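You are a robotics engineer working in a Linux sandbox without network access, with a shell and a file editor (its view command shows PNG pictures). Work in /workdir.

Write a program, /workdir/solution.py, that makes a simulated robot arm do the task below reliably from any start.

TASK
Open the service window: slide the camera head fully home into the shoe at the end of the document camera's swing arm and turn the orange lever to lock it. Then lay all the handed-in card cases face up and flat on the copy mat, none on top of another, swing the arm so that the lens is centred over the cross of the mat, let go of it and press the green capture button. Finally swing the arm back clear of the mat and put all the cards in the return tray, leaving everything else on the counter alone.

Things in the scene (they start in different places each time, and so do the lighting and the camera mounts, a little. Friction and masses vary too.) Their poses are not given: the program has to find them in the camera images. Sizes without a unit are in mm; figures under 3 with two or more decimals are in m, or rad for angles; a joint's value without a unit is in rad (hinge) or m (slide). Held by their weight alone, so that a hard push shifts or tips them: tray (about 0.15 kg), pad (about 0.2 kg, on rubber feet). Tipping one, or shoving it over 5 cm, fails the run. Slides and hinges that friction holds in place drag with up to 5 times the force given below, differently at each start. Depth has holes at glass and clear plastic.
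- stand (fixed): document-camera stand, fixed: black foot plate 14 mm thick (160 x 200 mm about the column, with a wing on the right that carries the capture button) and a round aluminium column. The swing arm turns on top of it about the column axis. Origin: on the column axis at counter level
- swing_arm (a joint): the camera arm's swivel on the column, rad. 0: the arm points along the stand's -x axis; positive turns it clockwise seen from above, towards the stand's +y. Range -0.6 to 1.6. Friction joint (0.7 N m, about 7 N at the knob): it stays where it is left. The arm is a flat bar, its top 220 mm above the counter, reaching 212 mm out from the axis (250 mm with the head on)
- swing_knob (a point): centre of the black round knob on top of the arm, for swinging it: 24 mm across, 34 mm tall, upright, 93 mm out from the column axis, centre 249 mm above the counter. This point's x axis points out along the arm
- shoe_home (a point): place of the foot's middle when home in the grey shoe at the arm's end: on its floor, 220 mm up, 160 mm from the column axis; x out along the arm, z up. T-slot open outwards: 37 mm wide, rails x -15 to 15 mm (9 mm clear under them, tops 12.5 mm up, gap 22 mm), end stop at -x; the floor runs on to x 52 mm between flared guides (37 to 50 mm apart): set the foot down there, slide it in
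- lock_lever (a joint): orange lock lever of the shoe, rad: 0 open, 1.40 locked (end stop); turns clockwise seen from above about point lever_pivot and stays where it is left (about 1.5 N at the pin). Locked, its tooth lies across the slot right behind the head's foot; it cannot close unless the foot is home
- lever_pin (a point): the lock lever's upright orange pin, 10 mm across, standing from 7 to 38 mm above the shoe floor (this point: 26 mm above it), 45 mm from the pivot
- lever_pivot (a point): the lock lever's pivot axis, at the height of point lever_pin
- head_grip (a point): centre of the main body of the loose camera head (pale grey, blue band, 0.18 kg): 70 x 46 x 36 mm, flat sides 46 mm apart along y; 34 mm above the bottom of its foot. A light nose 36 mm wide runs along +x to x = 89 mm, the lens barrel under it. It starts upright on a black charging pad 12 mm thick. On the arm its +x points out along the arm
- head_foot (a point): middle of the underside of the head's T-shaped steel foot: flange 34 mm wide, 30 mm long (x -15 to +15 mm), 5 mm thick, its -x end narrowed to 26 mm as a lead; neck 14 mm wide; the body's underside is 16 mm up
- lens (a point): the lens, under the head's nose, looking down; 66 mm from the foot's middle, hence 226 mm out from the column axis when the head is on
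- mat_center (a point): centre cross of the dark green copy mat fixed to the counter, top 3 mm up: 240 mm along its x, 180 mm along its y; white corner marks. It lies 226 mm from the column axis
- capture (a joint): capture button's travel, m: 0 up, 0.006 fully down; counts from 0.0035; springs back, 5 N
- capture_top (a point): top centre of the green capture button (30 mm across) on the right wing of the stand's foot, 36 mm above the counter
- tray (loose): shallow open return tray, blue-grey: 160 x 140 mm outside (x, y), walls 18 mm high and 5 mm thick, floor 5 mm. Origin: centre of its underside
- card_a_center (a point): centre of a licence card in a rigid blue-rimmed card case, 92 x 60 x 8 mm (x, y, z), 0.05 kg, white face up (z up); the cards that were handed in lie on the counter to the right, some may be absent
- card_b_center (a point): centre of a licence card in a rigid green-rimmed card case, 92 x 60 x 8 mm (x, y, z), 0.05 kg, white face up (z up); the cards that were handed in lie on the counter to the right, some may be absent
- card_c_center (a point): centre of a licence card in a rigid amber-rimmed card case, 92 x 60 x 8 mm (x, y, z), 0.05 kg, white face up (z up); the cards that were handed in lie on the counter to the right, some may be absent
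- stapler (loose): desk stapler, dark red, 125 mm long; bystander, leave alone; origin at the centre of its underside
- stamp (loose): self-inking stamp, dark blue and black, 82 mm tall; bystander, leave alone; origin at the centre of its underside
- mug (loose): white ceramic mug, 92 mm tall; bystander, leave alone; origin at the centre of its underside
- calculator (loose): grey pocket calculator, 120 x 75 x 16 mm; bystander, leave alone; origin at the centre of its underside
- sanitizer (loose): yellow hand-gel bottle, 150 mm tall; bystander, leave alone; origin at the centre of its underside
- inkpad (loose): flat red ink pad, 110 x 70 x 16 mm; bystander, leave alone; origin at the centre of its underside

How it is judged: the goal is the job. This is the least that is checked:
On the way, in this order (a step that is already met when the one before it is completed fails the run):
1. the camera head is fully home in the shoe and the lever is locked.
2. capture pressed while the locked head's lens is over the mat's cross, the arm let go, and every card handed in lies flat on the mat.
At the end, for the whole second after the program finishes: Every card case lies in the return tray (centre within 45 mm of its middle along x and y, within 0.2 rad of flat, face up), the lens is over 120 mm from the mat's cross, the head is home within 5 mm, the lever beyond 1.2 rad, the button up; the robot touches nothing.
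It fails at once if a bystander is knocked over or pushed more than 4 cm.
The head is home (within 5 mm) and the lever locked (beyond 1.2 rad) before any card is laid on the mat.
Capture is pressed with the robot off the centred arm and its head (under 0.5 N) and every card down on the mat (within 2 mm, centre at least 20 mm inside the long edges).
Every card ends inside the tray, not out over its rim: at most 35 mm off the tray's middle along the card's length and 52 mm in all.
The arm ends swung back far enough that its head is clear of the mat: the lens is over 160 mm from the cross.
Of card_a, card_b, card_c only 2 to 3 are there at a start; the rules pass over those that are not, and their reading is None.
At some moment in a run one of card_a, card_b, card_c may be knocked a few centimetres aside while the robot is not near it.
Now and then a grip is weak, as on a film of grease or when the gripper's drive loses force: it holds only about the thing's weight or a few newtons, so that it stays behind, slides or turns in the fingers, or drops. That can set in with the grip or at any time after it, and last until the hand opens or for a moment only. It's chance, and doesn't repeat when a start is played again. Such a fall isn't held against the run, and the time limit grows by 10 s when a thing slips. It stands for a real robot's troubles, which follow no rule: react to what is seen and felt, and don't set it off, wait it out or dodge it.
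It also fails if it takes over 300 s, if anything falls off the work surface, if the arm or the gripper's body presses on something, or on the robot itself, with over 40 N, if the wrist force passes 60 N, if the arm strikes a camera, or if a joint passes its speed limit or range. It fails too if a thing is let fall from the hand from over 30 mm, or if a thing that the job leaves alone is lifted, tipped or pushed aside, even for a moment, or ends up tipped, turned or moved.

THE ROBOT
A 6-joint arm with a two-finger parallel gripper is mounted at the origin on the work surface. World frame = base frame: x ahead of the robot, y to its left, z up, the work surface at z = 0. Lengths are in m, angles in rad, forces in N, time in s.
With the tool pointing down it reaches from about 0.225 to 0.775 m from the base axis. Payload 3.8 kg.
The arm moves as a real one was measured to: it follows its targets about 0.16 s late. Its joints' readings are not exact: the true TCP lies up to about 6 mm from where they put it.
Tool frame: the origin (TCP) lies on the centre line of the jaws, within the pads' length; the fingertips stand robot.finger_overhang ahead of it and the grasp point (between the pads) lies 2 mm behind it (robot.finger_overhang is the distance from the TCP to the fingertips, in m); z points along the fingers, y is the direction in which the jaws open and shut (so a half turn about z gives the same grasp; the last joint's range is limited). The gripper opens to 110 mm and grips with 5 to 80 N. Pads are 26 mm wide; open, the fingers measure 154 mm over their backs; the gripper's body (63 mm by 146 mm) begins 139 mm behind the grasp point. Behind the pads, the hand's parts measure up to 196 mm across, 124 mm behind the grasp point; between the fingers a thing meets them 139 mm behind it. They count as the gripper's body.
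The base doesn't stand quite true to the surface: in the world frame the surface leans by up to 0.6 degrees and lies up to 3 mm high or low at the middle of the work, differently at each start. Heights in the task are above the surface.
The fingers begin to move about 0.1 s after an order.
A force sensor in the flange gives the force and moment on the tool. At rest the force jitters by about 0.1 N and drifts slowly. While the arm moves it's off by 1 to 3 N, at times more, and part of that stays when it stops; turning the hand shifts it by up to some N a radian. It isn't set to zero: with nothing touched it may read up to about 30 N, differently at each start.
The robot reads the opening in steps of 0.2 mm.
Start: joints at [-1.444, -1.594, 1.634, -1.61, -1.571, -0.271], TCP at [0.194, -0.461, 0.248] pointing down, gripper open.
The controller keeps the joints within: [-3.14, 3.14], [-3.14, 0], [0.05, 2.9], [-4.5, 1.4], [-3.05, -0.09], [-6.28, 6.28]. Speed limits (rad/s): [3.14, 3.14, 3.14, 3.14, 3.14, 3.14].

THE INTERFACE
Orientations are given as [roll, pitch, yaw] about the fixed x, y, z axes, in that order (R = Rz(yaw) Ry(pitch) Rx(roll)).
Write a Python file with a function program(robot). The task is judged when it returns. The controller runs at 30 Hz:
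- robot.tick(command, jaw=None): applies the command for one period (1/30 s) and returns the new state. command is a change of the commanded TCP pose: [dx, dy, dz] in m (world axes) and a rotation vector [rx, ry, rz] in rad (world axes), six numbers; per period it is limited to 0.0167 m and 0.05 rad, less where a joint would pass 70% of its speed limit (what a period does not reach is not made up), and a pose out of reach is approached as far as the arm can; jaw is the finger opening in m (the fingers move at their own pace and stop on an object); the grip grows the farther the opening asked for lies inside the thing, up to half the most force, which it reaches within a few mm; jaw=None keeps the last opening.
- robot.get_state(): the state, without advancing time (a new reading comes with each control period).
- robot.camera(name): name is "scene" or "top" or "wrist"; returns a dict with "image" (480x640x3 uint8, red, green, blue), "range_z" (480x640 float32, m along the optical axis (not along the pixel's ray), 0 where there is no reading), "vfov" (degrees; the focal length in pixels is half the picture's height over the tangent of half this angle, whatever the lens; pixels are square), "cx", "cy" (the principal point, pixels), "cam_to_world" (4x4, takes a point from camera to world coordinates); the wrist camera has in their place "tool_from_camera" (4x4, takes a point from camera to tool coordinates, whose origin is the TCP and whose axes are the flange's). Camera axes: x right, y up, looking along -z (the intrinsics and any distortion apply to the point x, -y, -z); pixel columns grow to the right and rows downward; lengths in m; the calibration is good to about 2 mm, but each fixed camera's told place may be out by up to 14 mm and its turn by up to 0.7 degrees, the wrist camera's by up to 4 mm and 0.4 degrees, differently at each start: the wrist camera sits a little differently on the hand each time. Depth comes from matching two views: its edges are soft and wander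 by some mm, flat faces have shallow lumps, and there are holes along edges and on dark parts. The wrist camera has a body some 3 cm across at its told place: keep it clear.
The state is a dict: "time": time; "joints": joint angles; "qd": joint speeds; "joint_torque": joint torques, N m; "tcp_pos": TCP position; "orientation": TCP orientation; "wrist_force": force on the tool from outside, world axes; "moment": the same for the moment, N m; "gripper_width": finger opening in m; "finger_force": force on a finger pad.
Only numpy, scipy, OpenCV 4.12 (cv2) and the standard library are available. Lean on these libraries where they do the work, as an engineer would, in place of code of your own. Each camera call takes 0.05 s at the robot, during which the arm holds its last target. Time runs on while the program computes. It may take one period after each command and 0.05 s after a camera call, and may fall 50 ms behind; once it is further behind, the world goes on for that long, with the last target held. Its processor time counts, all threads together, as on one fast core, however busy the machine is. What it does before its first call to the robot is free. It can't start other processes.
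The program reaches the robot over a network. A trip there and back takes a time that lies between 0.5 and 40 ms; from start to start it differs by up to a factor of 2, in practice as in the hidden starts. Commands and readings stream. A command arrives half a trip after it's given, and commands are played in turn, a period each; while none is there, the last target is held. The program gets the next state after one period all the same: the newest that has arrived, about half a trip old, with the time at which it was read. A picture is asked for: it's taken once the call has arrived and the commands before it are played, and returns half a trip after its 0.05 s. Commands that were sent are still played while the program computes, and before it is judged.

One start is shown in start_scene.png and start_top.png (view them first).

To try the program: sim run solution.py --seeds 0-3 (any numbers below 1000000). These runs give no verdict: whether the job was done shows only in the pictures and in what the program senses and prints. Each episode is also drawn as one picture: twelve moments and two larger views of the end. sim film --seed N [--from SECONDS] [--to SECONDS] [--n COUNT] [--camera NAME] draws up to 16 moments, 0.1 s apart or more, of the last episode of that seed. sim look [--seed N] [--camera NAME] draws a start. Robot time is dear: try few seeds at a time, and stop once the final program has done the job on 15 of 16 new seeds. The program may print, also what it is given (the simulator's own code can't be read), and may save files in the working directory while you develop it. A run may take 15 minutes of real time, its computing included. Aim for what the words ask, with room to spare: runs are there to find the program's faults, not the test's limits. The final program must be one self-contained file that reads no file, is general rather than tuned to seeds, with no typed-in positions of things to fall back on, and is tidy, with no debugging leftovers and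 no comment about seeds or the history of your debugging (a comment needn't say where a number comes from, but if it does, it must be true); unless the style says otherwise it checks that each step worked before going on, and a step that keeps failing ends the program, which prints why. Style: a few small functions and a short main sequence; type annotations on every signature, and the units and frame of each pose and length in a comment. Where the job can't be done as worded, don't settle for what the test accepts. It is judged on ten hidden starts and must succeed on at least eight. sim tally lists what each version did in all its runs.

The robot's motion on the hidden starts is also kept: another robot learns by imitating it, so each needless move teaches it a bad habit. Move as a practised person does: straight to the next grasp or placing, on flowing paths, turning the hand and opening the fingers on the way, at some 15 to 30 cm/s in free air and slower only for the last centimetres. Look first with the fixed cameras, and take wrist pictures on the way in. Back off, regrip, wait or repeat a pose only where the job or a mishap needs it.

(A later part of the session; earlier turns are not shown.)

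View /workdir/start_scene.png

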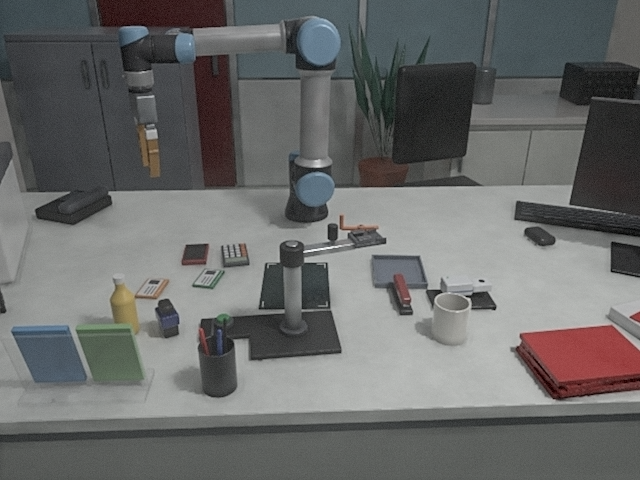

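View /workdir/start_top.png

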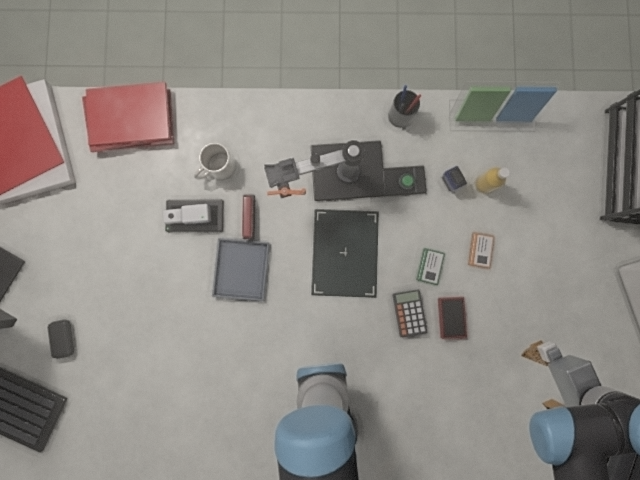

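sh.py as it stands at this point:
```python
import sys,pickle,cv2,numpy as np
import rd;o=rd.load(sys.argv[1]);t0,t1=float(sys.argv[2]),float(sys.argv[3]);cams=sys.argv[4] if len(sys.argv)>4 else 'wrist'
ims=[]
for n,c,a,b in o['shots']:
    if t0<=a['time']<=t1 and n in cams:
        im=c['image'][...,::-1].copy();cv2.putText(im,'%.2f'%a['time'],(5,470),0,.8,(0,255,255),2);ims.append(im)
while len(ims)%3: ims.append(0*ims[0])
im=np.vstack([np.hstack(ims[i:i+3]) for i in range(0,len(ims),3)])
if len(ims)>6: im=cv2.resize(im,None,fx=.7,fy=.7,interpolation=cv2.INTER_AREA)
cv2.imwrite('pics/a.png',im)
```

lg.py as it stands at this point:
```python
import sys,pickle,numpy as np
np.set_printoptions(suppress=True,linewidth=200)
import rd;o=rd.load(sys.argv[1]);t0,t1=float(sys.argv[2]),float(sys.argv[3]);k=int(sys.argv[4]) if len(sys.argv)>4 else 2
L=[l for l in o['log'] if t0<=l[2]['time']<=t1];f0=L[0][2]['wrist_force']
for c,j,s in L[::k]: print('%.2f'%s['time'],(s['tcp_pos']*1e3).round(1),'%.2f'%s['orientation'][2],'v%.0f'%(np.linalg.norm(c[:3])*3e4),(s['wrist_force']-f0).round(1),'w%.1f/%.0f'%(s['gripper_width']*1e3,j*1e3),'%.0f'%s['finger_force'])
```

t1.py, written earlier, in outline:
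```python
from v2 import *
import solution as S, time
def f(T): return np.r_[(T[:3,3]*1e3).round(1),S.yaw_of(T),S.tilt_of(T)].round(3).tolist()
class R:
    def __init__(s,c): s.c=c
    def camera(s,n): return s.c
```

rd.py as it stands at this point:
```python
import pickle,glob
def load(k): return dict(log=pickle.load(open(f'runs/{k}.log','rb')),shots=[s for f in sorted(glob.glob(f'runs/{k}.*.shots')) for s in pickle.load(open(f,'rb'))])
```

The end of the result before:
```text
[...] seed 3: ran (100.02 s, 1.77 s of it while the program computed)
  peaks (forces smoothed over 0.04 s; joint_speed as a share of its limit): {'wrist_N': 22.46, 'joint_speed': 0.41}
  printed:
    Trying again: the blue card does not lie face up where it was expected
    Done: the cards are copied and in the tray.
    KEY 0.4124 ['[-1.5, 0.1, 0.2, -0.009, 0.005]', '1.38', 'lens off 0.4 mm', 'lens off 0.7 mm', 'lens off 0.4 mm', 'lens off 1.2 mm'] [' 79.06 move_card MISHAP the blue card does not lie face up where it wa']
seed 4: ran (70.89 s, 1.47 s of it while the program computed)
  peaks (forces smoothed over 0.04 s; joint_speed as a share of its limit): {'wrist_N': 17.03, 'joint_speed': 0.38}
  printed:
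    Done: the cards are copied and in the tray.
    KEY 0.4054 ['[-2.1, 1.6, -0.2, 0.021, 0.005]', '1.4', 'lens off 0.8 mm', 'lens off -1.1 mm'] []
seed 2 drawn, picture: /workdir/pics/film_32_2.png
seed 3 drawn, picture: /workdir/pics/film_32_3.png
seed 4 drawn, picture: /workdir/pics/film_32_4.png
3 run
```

```bash
cd /workdir; sed -n '/lens off -0.9/,$p' runs/0.4111.txt | cut -c1-220; echo; sed -n '/lock_lever/,$p' runs/0.4124.txt | grep -v "fit_arm\|fit_head\|choose"| cut -c1-220; python3 sh.py 0.4111 55 70;cp pics/a.png pics/b.png;  python3 lg.py 0.4111 58.3 59.6 3;  python3 lg.py 0.4111 64.2 65.4 2; python3 sh.py 0.4124 34 50 wristtop
```

View /workdir/pics/b.png

View /workdir/pics/a.png

```text
 48.97 swing lens off -0.9 mm
 51.04 find_cards ('wrist', {'blue': [421.6, -42.9, 11.3, 0.096, 0.01], 'green': [428.6, -123.5, 10.6, 0.109, 0.018], 'amber': [536.3, -98.2, 11.6, 0.117, 0.014]})
 51.04 choose_grasp ([0.0, -0.0, 11.0, -0.0, 0.0], (0.06, 0.076))
 52.15 find_cards ('top', {})
 55.69 find_cards ('top', {'blue': [421.8, -39.8, 8.0, 0.007, 0.001], 'green': [427.8, -121.1, 8.0, 0.113, 0.001]})
 55.69 move_card ('amber', [427.6, 247.0, 16.7, 0.173, 0.014])
 57.54 find_cards ('wrist', {'blue': [420.8, -43.5, 11.8, 0.084, 0.015]})
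 57.54 choose_grasp ([-0.0, -0.0, 11.0, 0.0, 0.0], (0.06, 0.076))
 58.64 find_cards ('top', {'amber': [429.7, 248.5, 8.2, 0.167, 0.001]})
 59.43 find_cards ('top', {'amber': [405.0, 276.9, 8.2, 0.177, 0.001]})
 59.43 move_card MISHAP the thing slipped out of the fingers
 60.23 find_cards ('wrist', {'blue': [419.8, -36.3, 12.3, 0.082, 0.011]})
 60.23 choose_grasp ([-0.0, 0.0, 11.0, -0.0, 0.0], (0.06, 0.076))
 61.58 find_cards ('top', {'amber': [404.4, 277.6, 8.6, 0.167, 0.001]})
 64.43 find_cards ('top', {'blue': [512.1, 236.7, 8.3, 1.77, 0.0], 'green': [428.0, -121.1, 8.4, 0.11, 0.0]})
 64.43 move_card ('blue', [512.1, 236.7, 8.3, 1.77, 0.0])
 65.32 find_cards ('top', {'green': [427.0, -120.9, 8.0, 0.071, 0.001]})
 65.37 move_card MISHAP the hand ran into something
 66.24 find_cards ('wrist', {'blue': [428.2, 242.2, 21.7, 0.182, 0.228]})
 66.36 find_cards ('top', {'green': [427.6, -120.9, 8.6, 0.106, 0.001]})
 66.36 move_card MISHAP the amber card does not lie face up where it was expected
 67.06 find_cards ('wrist', {'blue': [428.3, 243.0, 22.4, 0.168, 0.228]})
 67.22 find_cards ('top', {'green': [427.0, -120.9, 8.7, 0.076, 0.001]})
 67.22 move_card MISHAP the amber card does not lie face up where it was expected
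 67.88 find_cards ('wrist', {'blue': [429.5, 242.7, 22.4, 0.184, 0.228]})
 67.99 find_cards ('top', {'green': [427.1, -121.1, 8.7, 0.071, 0.001]})
 67.99 move_card MISHAP the amber card does not lie face up where it was expected

 14.64 lock_lever 1.38
 16.93 find_cards ('wrist', {'blue': [504.7, -417.0, 6.5, 0.286, 0.012], 'green': [582.7, -286.6, 7.4, -0.332, 0.02], 'amber': [464.3, -291.2, 5.6, 0.12, 0.018]})
 18.07 find_cards ('top', {})
 21.40 find_cards ('top', {'blue': [502.5, -412.8, 7.7, 0.283, 0.001], 'amber': [462.6, -286.1, 7.7, 0.12, 0.001]})
 21.40 move_card ('green', [407.4, 18.9, 10.3, -0.08, 0.016])
 23.33 find_cards ('wrist', {'amber': [464.3, -292.1, 5.7, 0.107, 0.014]})
 24.45 find_cards ('top', {'green': [408.8, 24.3, 8.3, -0.051, 0.001]})
 27.57 find_cards ('top', {'blue': [502.7, -413.1, 7.8, 0.289, 0.001], 'green': [407.9, 24.6, 8.2, -0.11, 0.001]})
 27.57 move_card ('amber', [400.9, -62.8, 9.9, -0.08, 0.016])
 29.66 find_cards ('wrist', {'blue': [504.8, -417.3, 6.1, 0.261, 0.016]})
 30.77 find_cards ('top', {'green': [408.5, 23.5, 8.0, -0.077, 0.001], 'amber': [402.2, -56.8, 8.0, -0.075, 0.001]})
 34.33 find_cards ('top', {})
 34.33 move_card ('blue', [511.8, -55.6, 10.9, -0.08, 0.016])
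 36.84 find_cards ('wrist', {'blue': [509.9, -54.3, 9.8, -0.049, 0.007], 'green': [406.3, 19.4, 8.7, -0.09, 0.008], 'amber': [400.5, -61.5, 8.3, -0.071, 0.003]})
 41.48 find_cards ('wrist', {})
 41.48 swing lens off 0.4 mm
 43.15 find_button [651.3, -209.3, 35.4, -0.078, 0.018]
 44.61 find_cards ('top', {'green': [408.4, 43.9, 7.7, -0.188, 0.001], 'amber': [386.6, -27.9, 7.6, -0.212, 0.001]})
 44.61 press_capture False
 46.70 find_cards ('wrist', {})
 50.38 find_cards ('wrist', {'blue': [510.9, -54.6, 9.9, -0.066, 0.007], 'green': [406.6, 41.2, 8.8, -0.165, 0.005], 'amber': [386.6, -30.5, 8.5, -0.239, 0.009]})
 50.38 swing lens off 0.7 mm
 52.31 find_cards ('wrist', {'amber': [387.4, -34.2, 8.9, -0.234, 0.017]})
 53.45 find_cards ('top', {'blue': [513.5, -51.6, 8.0, -0.018, 0.002], 'amber': [295.8, -209.1, 8.3, -0.117, 0.002]})
 55.85 find_cards ('top', {'blue': [513.2, -51.4, 7.8, -0.051, 0.0], 'green': [408.7, 43.7, 7.8, -0.174, 0.0]})
 55.85 move_card ('amber', [400.9, -62.8, 9.8, -0.08, 0.016])
 57.10 find_cards ('wrist', {'green': [407.6, 39.0, 9.1, -0.15, 0.016]})
 58.22 find_cards ('top', {'blue': [512.1, -51.4, 7.8, -0.02, 0.001]})
 60.41 find_cards ('top', {'blue': [512.5, -51.4, 7.9, -0.015, 0.002]})
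 60.41 move_card ('green', [407.4, 18.9, 10.0, -0.08, 0.016])
 63.08 find_cards ('wrist', {'blue': [509.9, -53.6, 9.6, -0.068, 0.014], 'green': [406.6, 20.0, 8.6, -0.066, 0.007], 'amber': [399.6, -61.3, 8.4, -0.064, 0.017]})
 67.79 find_cards ('wrist', {})
 67.79 swing lens off 0.4 mm
 69.46 find_button [651.3, -209.1, 35.5, -0.094, 0.017]
 70.97 find_cards ('top', {'green': [409.1, 24.5, 7.6, -0.111, 0.001]})
 70.97 press_capture True
 73.04 find_cards ('wrist', {})
 76.72 find_cards ('wrist', {'blue': [510.7, -54.6, 10.1, -0.029, 0.019], 'green': [406.4, 21.5, 9.0, -0.061, 0.003], 'amber': [401.3, -59.9, 8.7, -0.081, 0.019]})
 76.72 swing lens off 1.2 mm
 78.88 find_cards ('wrist', {'green': [408.7, 19.5, 8.2, -0.086, 0.013], 'amber': [402.3, -62.3, 8.3, -0.086, 0.017]})
 79.06 find_cards ('top', {})
 79.06 move_card MISHAP the blue card does not lie face up where it was expected
 79.72 find_cards ('wrist', {'blue': [512.6, -55.9, 9.3, -0.052, 0.016], 'green': [408.4, 19.0, 7.6, -0.077, 0.015], 'amber': [401.6, -61.9, 7.5, -0.088, 0.019]})
 81.09 find_cards ('top', {})
 84.62 find_cards ('top', {'green': [409.3, 25.0, 7.8, -0.092, 0.001], 'amber': [402.2, -57.1, 7.8, -0.075, 0.001]})
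 84.62 move_card ('blue', [430.0, 276.4, 13.4, -0.201, 0.015])
 86.32 find_cards ('wrist', {'green': [407.6, 19.5, 9.0, -0.087, 0.015]})
 87.42 find_cards ('top', {'blue': [432.9, 280.3, 7.6, -0.207, 0.002]})
 90.61 find_cards ('top', {'amber': [402.2, -57.0, 7.4, -0.079, 0.001]})
 90.61 move_card ('green', [429.9, 276.5, 21.3, -0.201, 0.015])
 92.54 find_cards ('wrist', {'amber': [401.9, -62.5, 8.8, -0.086, 0.015]})
 93.58 find_cards ('top', {'green': [433.4, 279.9, 7.9, -0.17, 0.001]})
 97.11 find_cards ('top', {})
 97.11 move_card ('amber', [430.0, 276.4, 29.2, -0.201, 0.015])
 98.07 find_cards ('wrist', {'amber': [429.4, 276.5, 28.4, -0.188, 0.015]})
58.31 [422.  -43.5  37.8] 0.08 v44 [0. 0. 0.] w76.0/76 0
58.41 [421.1 -43.6  31. ] 0.08 v20 [ 0.7 -0.6  0.3] w76.0/76 0
58.51 [420.8 -43.6  26.4] 0.08 v2 [ 0.1 -0.8 -0.3] w76.0/42 0
58.74 [420.8 -43.7  23.1] 0.08 v1 [-0.7 -0.3  4.1] w52.6/42 40
58.84 [420.9 -43.7  23.1] 0.08 v32 [ 0.5 -0.2  1.3] w53.1/42 30
58.94 [420.6 -43.6  23.7] 0.08 v96 [ 0.2 -0.3 -1. ] w58.8/42 4
59.04 [420.5 -43.6  27.6] 0.08 v141 [-0.  -1.4 -0.8] w56.3/42 3
59.14 [420.6 -43.6  36.5] 0.08 v136 [-0.3 -0.4 -1.2] w43.8/74 0
59.24 [420.7 -43.1  48.8] 0.08 v110 [ 0.2 -1.  -0.5] w42.8/74 0
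59.47 [420.1 -33.8  69.2] 0.09 v67 [ 0.7 -0.4 -0.3] w73.4/74 0
59.57 [419.6 -31.1  71.5] 0.09 v30 [ 0.4 -0.9  0.2] w73.9/74 0
64.22 [427.9 246.6  34.9] 0.17 v154 [0. 0. 0.] w52.2/42 40
64.28 [428.6 246.8  34.4] 0.17 v0 [-0.2 -0.3  5.6] w52.9/74 40
64.35 [428.4 246.8  35.1] 0.17 v0 [ 3.4  1.2 -9.3] w53.4/74 26
64.50 [427.6 246.5  35.4] 0.17 v6 [  5.2   0.6 -20.6] w72.8/74 0
64.57 [427.6 246.5  35.6] 0.17 v28 [  4.7   0.7 -20.7] w73.7/74 0
64.63 [427.5 246.5  35.9] 0.17 v66 [  4.9   1.1 -20.8] w73.9/74 0
64.70 [427.5 246.4  37.1] 0.17 v107 [  5.1   0.9 -20.9] w74.1/74 0
64.77 [427.3 246.5  39.9] 0.17 v147 [  4.7   1.1 -20.6] w74.1/74 0
64.83 [427.3 246.8  44.9] 0.17 v189 [  5.2   0.7 -21.2] w74.1/74 0
64.90 [427.  248.3  52.1] 0.17 v233 [  4.5   0.5 -20.7] w74.1/74 0
64.97 [427.4 250.   57.2] 0.17 v0 [  4.8   1.9 -17.2] w74.1/74 0
65.03 [427.5 249.3  53.8] 0.17 v1 [  4.1   1.  -20.1] w74.1/74 0
65.10 [427.1 248.   49.3] 0.17 v3 [  4.6   1.1 -21.3] w74.1/74 0
65.17 [427.1 247.3  46.8] 0.17 v6 [  4.2   0.7 -20.5] w74.1/74 0
65.23 [427.2 247.   45.5] 0.17 v9 [  4.5   1.5 -20.6] w74.1/74 0
```

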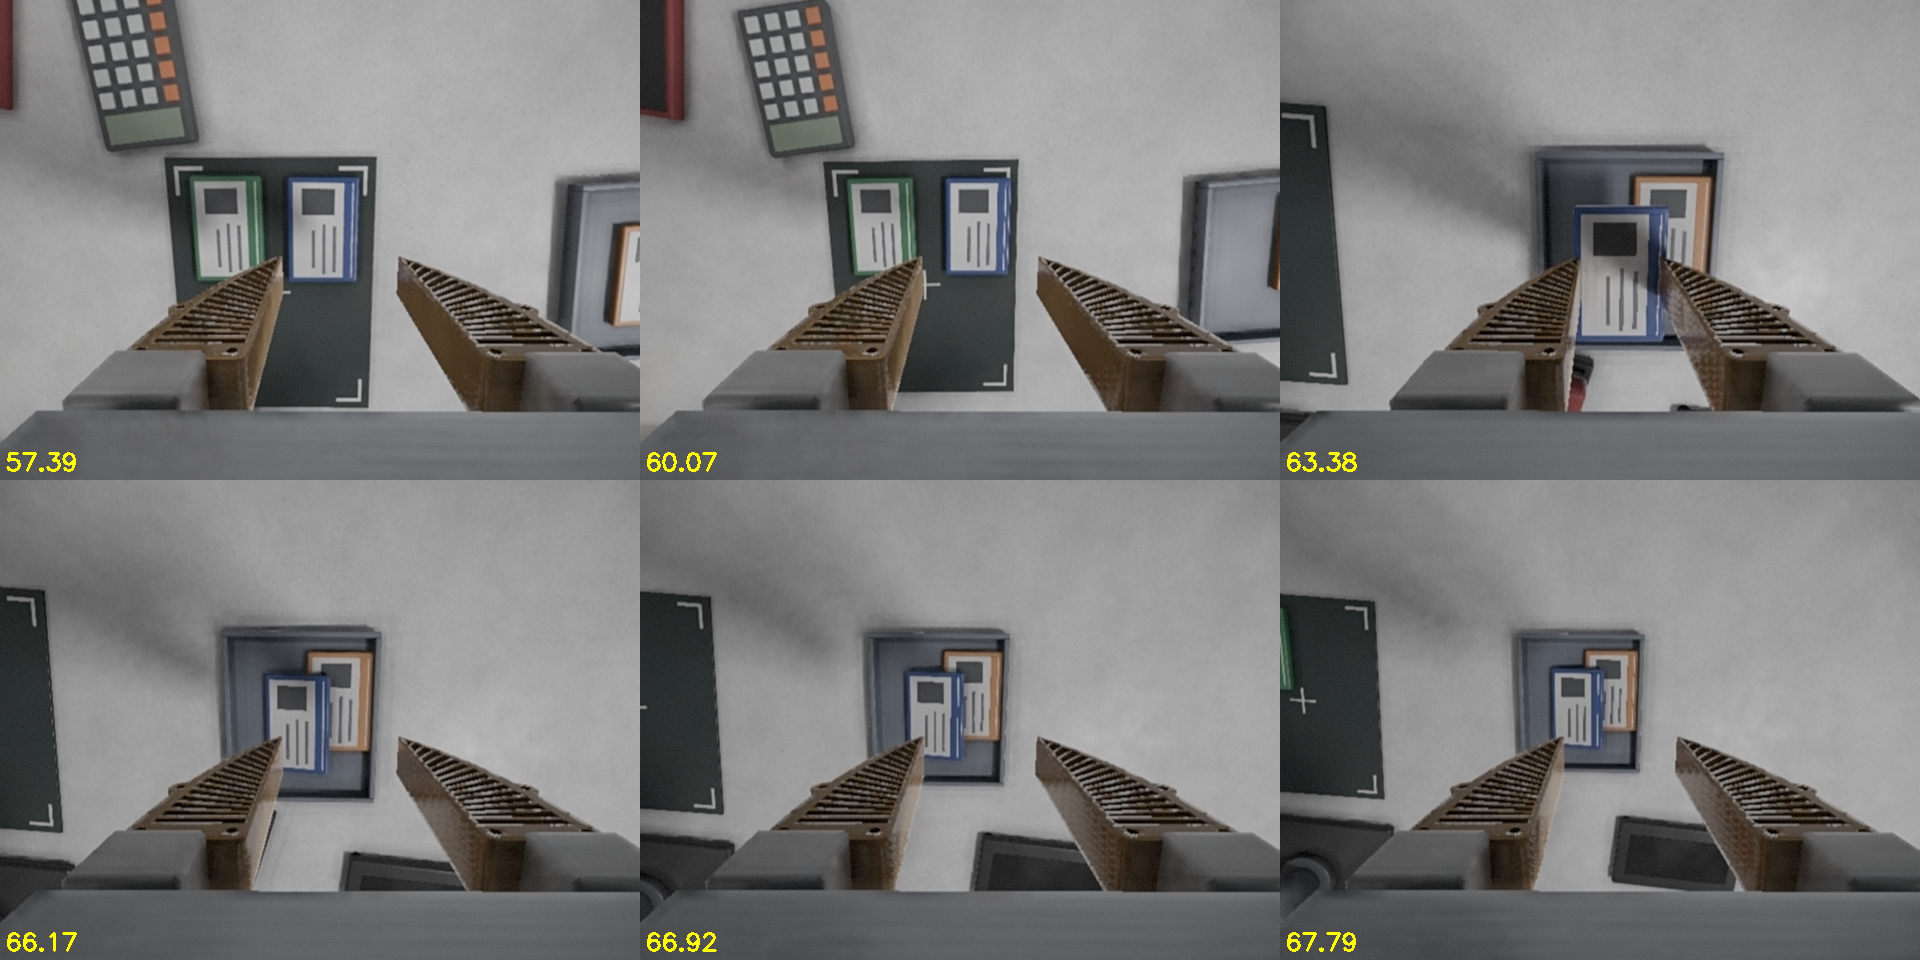

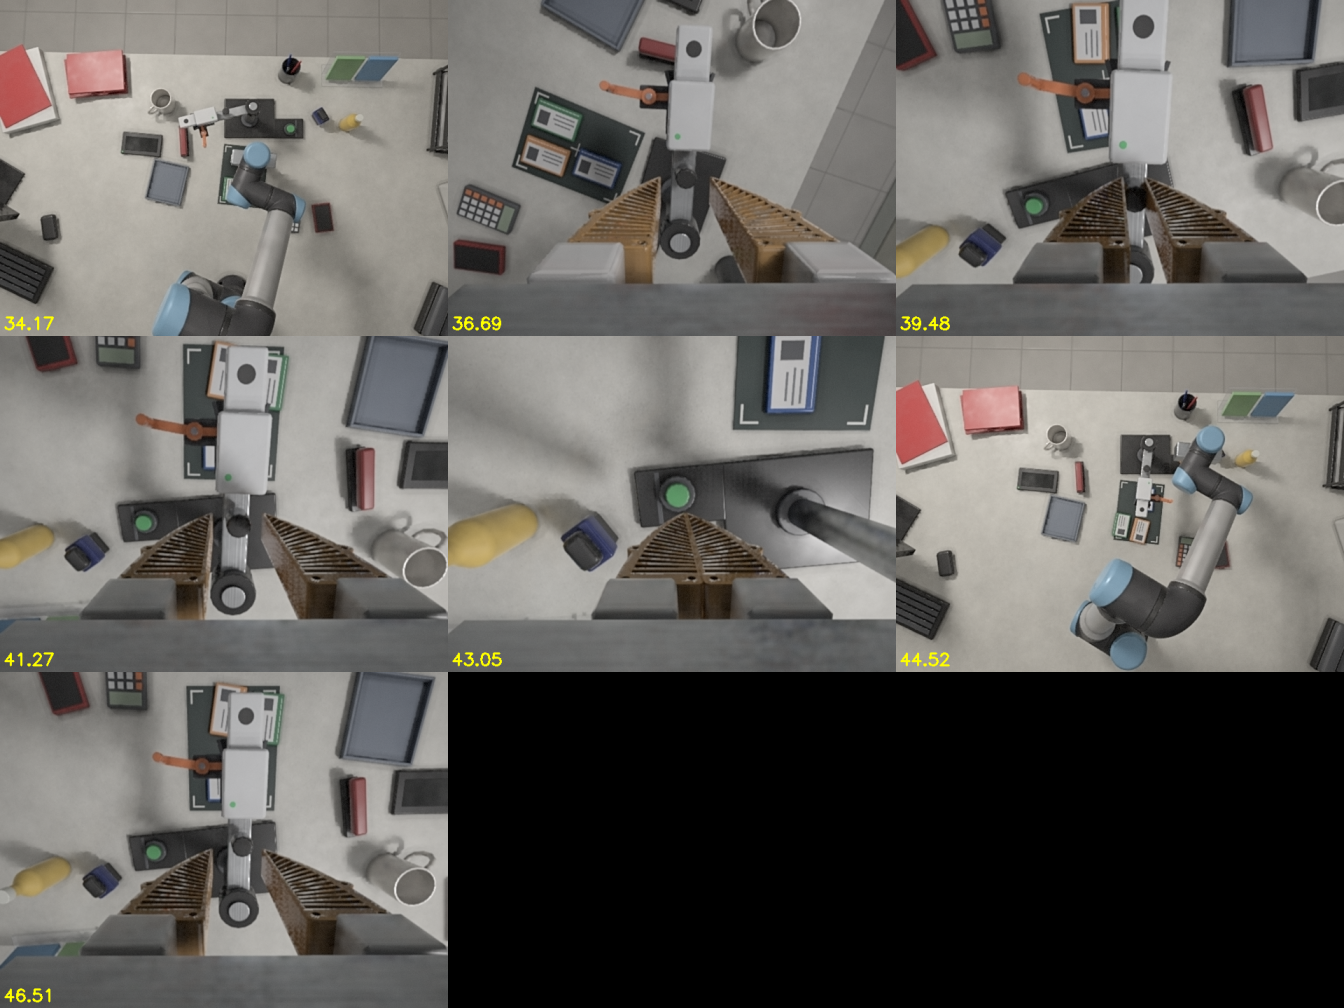

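```bash
cd /workdir; cat > t4.py <<'E'
from t1 import *
import rd,sys
def views(k):
    o=rd.load(k);cam=S.calibrate_wrist(o['shots'][0][1],.1104);fix=S.survey(R(o['shots'][1][1])).top_fix
    for n,c,a,b in o['shots'][1:]:
        if n=='top': yield a['time'],S.View(c,fix@c['cam_to_world']),c
        else:
            w=.05/max(b['time']-a['time'],.05);H=Tof(b)@S.FLIP;H[:3,3]+=(a['tcp_pos']-b['tcp_pos'])*w
            yield a['time'],S.View(c,H@cam,H,S.fingers(c,cam,b['gripper_width'])),c
if __name__=='__main__':
  rows=[]
  for k in ('0.4111','0.4124','0.4054'):
    for t,v,c in views(k):
        if v.close and not (k=='0.4124' and 78<t<79): continue
        for n,x in S.find_cards(v).items():
            band=v.pixels(x,(-.03,-.01,.01,.03),(.0225,));photo=v.pixels(x,(-.029,-.025,-.021),(-.01,-.004,.002));blank=v.pixels(x,(-.005,.005,.015,.025),(-.02,-.016));text=v.pixels(x,(-.005,.005,.015,.025),(-.008,0,.008))
            w=v.value[blank].mean()
            rows.append((v.value[text].mean()/w,v.value[blank].min()/w,(v.value[blank].min()-v.value[photo].max()),v.saturation[blank].mean()/v.saturation[band].mean(),w,k,round(t,1),n,f(x)[:2]))
        if v.close:
            cv2.imwrite('pics/a.png',c['image'][...,::-1]);rim=v.between(.005,.05)&v.tinted(S.RIM_HUES['blue'],.04)
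            for ch in np.geomspace(.32,.04,10): print(round(ch,2),[(s*1e3).round() for b,s,_ in v.blobs(rim&(v.chroma>ch),7)])
  rows.sort(key=lambda r:r[2])
  for r in rows[:10]+rows[-3:]: print(np.array(r[:5]),r[5:])
  print(np.percentile([r[:5] for r in rows],[0,5,50,95,100],axis=0))
E
python3 t4.py
```

View /workdir/pics/a.png

```text
0.32 []
0.25 []
0.2 [array([23., 12.])]
0.16 [array([24., 11.]), array([16.,  5.]), array([58., 20.])]
0.13 [array([93., 61.])]
0.1 [array([14.,  6.]), array([29.,  6.]), array([94., 61.]), array([9., 4.])]
0.08 [array([10.,  8.]), array([14.,  9.]), array([15.,  6.]), array([94., 63.]), array([45., 27.])]
0.06 [array([41., 21.]), array([94., 64.]), array([59., 28.])]
0.05 [array([97., 64.]), array([75., 28.])]
0.04 [array([11.,  9.]), array([97., 64.]), array([40., 23.]), array([44., 27.]), array([93., 30.]), array([21., 14.])]
[ 1.001  0.757 -0.199  0.132  0.678] ('0.4124', 53.3, 'amber', [293.6, -225.5])
[ 0.807  0.691 -0.173  0.28   0.972] ('0.4111', 64.3, 'blue', [521.6, 234.9])
[0.923 0.842 0.334 0.023 0.955] ('0.4111', 26.8, 'blue', [432.2, -41.6])
[1.02  0.955 0.343 0.327 1.016] ('0.4124', 27.5, 'green', [405.7, 8.2])
[0.924 0.963 0.362 0.054 1.017] ('0.4111', 43.3, 'green', [433.3, -122.5])
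[0.91  0.99  0.37  0.151 1.079] ('0.4054', 21.7, 'blue', [449.4, -411.8])
[0.935 0.981 0.377 0.197 0.752] ('0.4054', 64.8, 'amber', [437.0, 254.6])
[0.905 0.964 0.405 0.176 1.074] ('0.4054', 44.8, 'green', [423.4, -9.9])
[0.864 0.954 0.407 0.179 0.842] ('0.4124', 53.3, 'blue', [511.3, -68.0])
[0.847 0.952 0.41  0.166 0.867] ('0.4124', 60.3, 'blue', [510.3, -67.7])
[0.899 0.991 0.594 0.087 1.125] ('0.4124', 0.1, 'amber', [459.6, -301.6])
[0.898 0.995 0.598 0.065 1.133] ('0.4124', 21.3, 'amber', [460.4, -302.5])
[0.906 0.984 0.599 0.088 1.064] ('0.4111', 67.1, 'green', [436.5, -122.7])
[[ 0.807  0.691 -0.199  0.023  0.678]
 [ 0.852  0.947  0.346  0.053  0.842]
 [ 0.898  0.976  0.543  0.115  1.063]
 [ 0.932  0.991  0.594  0.271  1.169]
 [ 1.02   0.995  0.599  0.327  1.246]]
```

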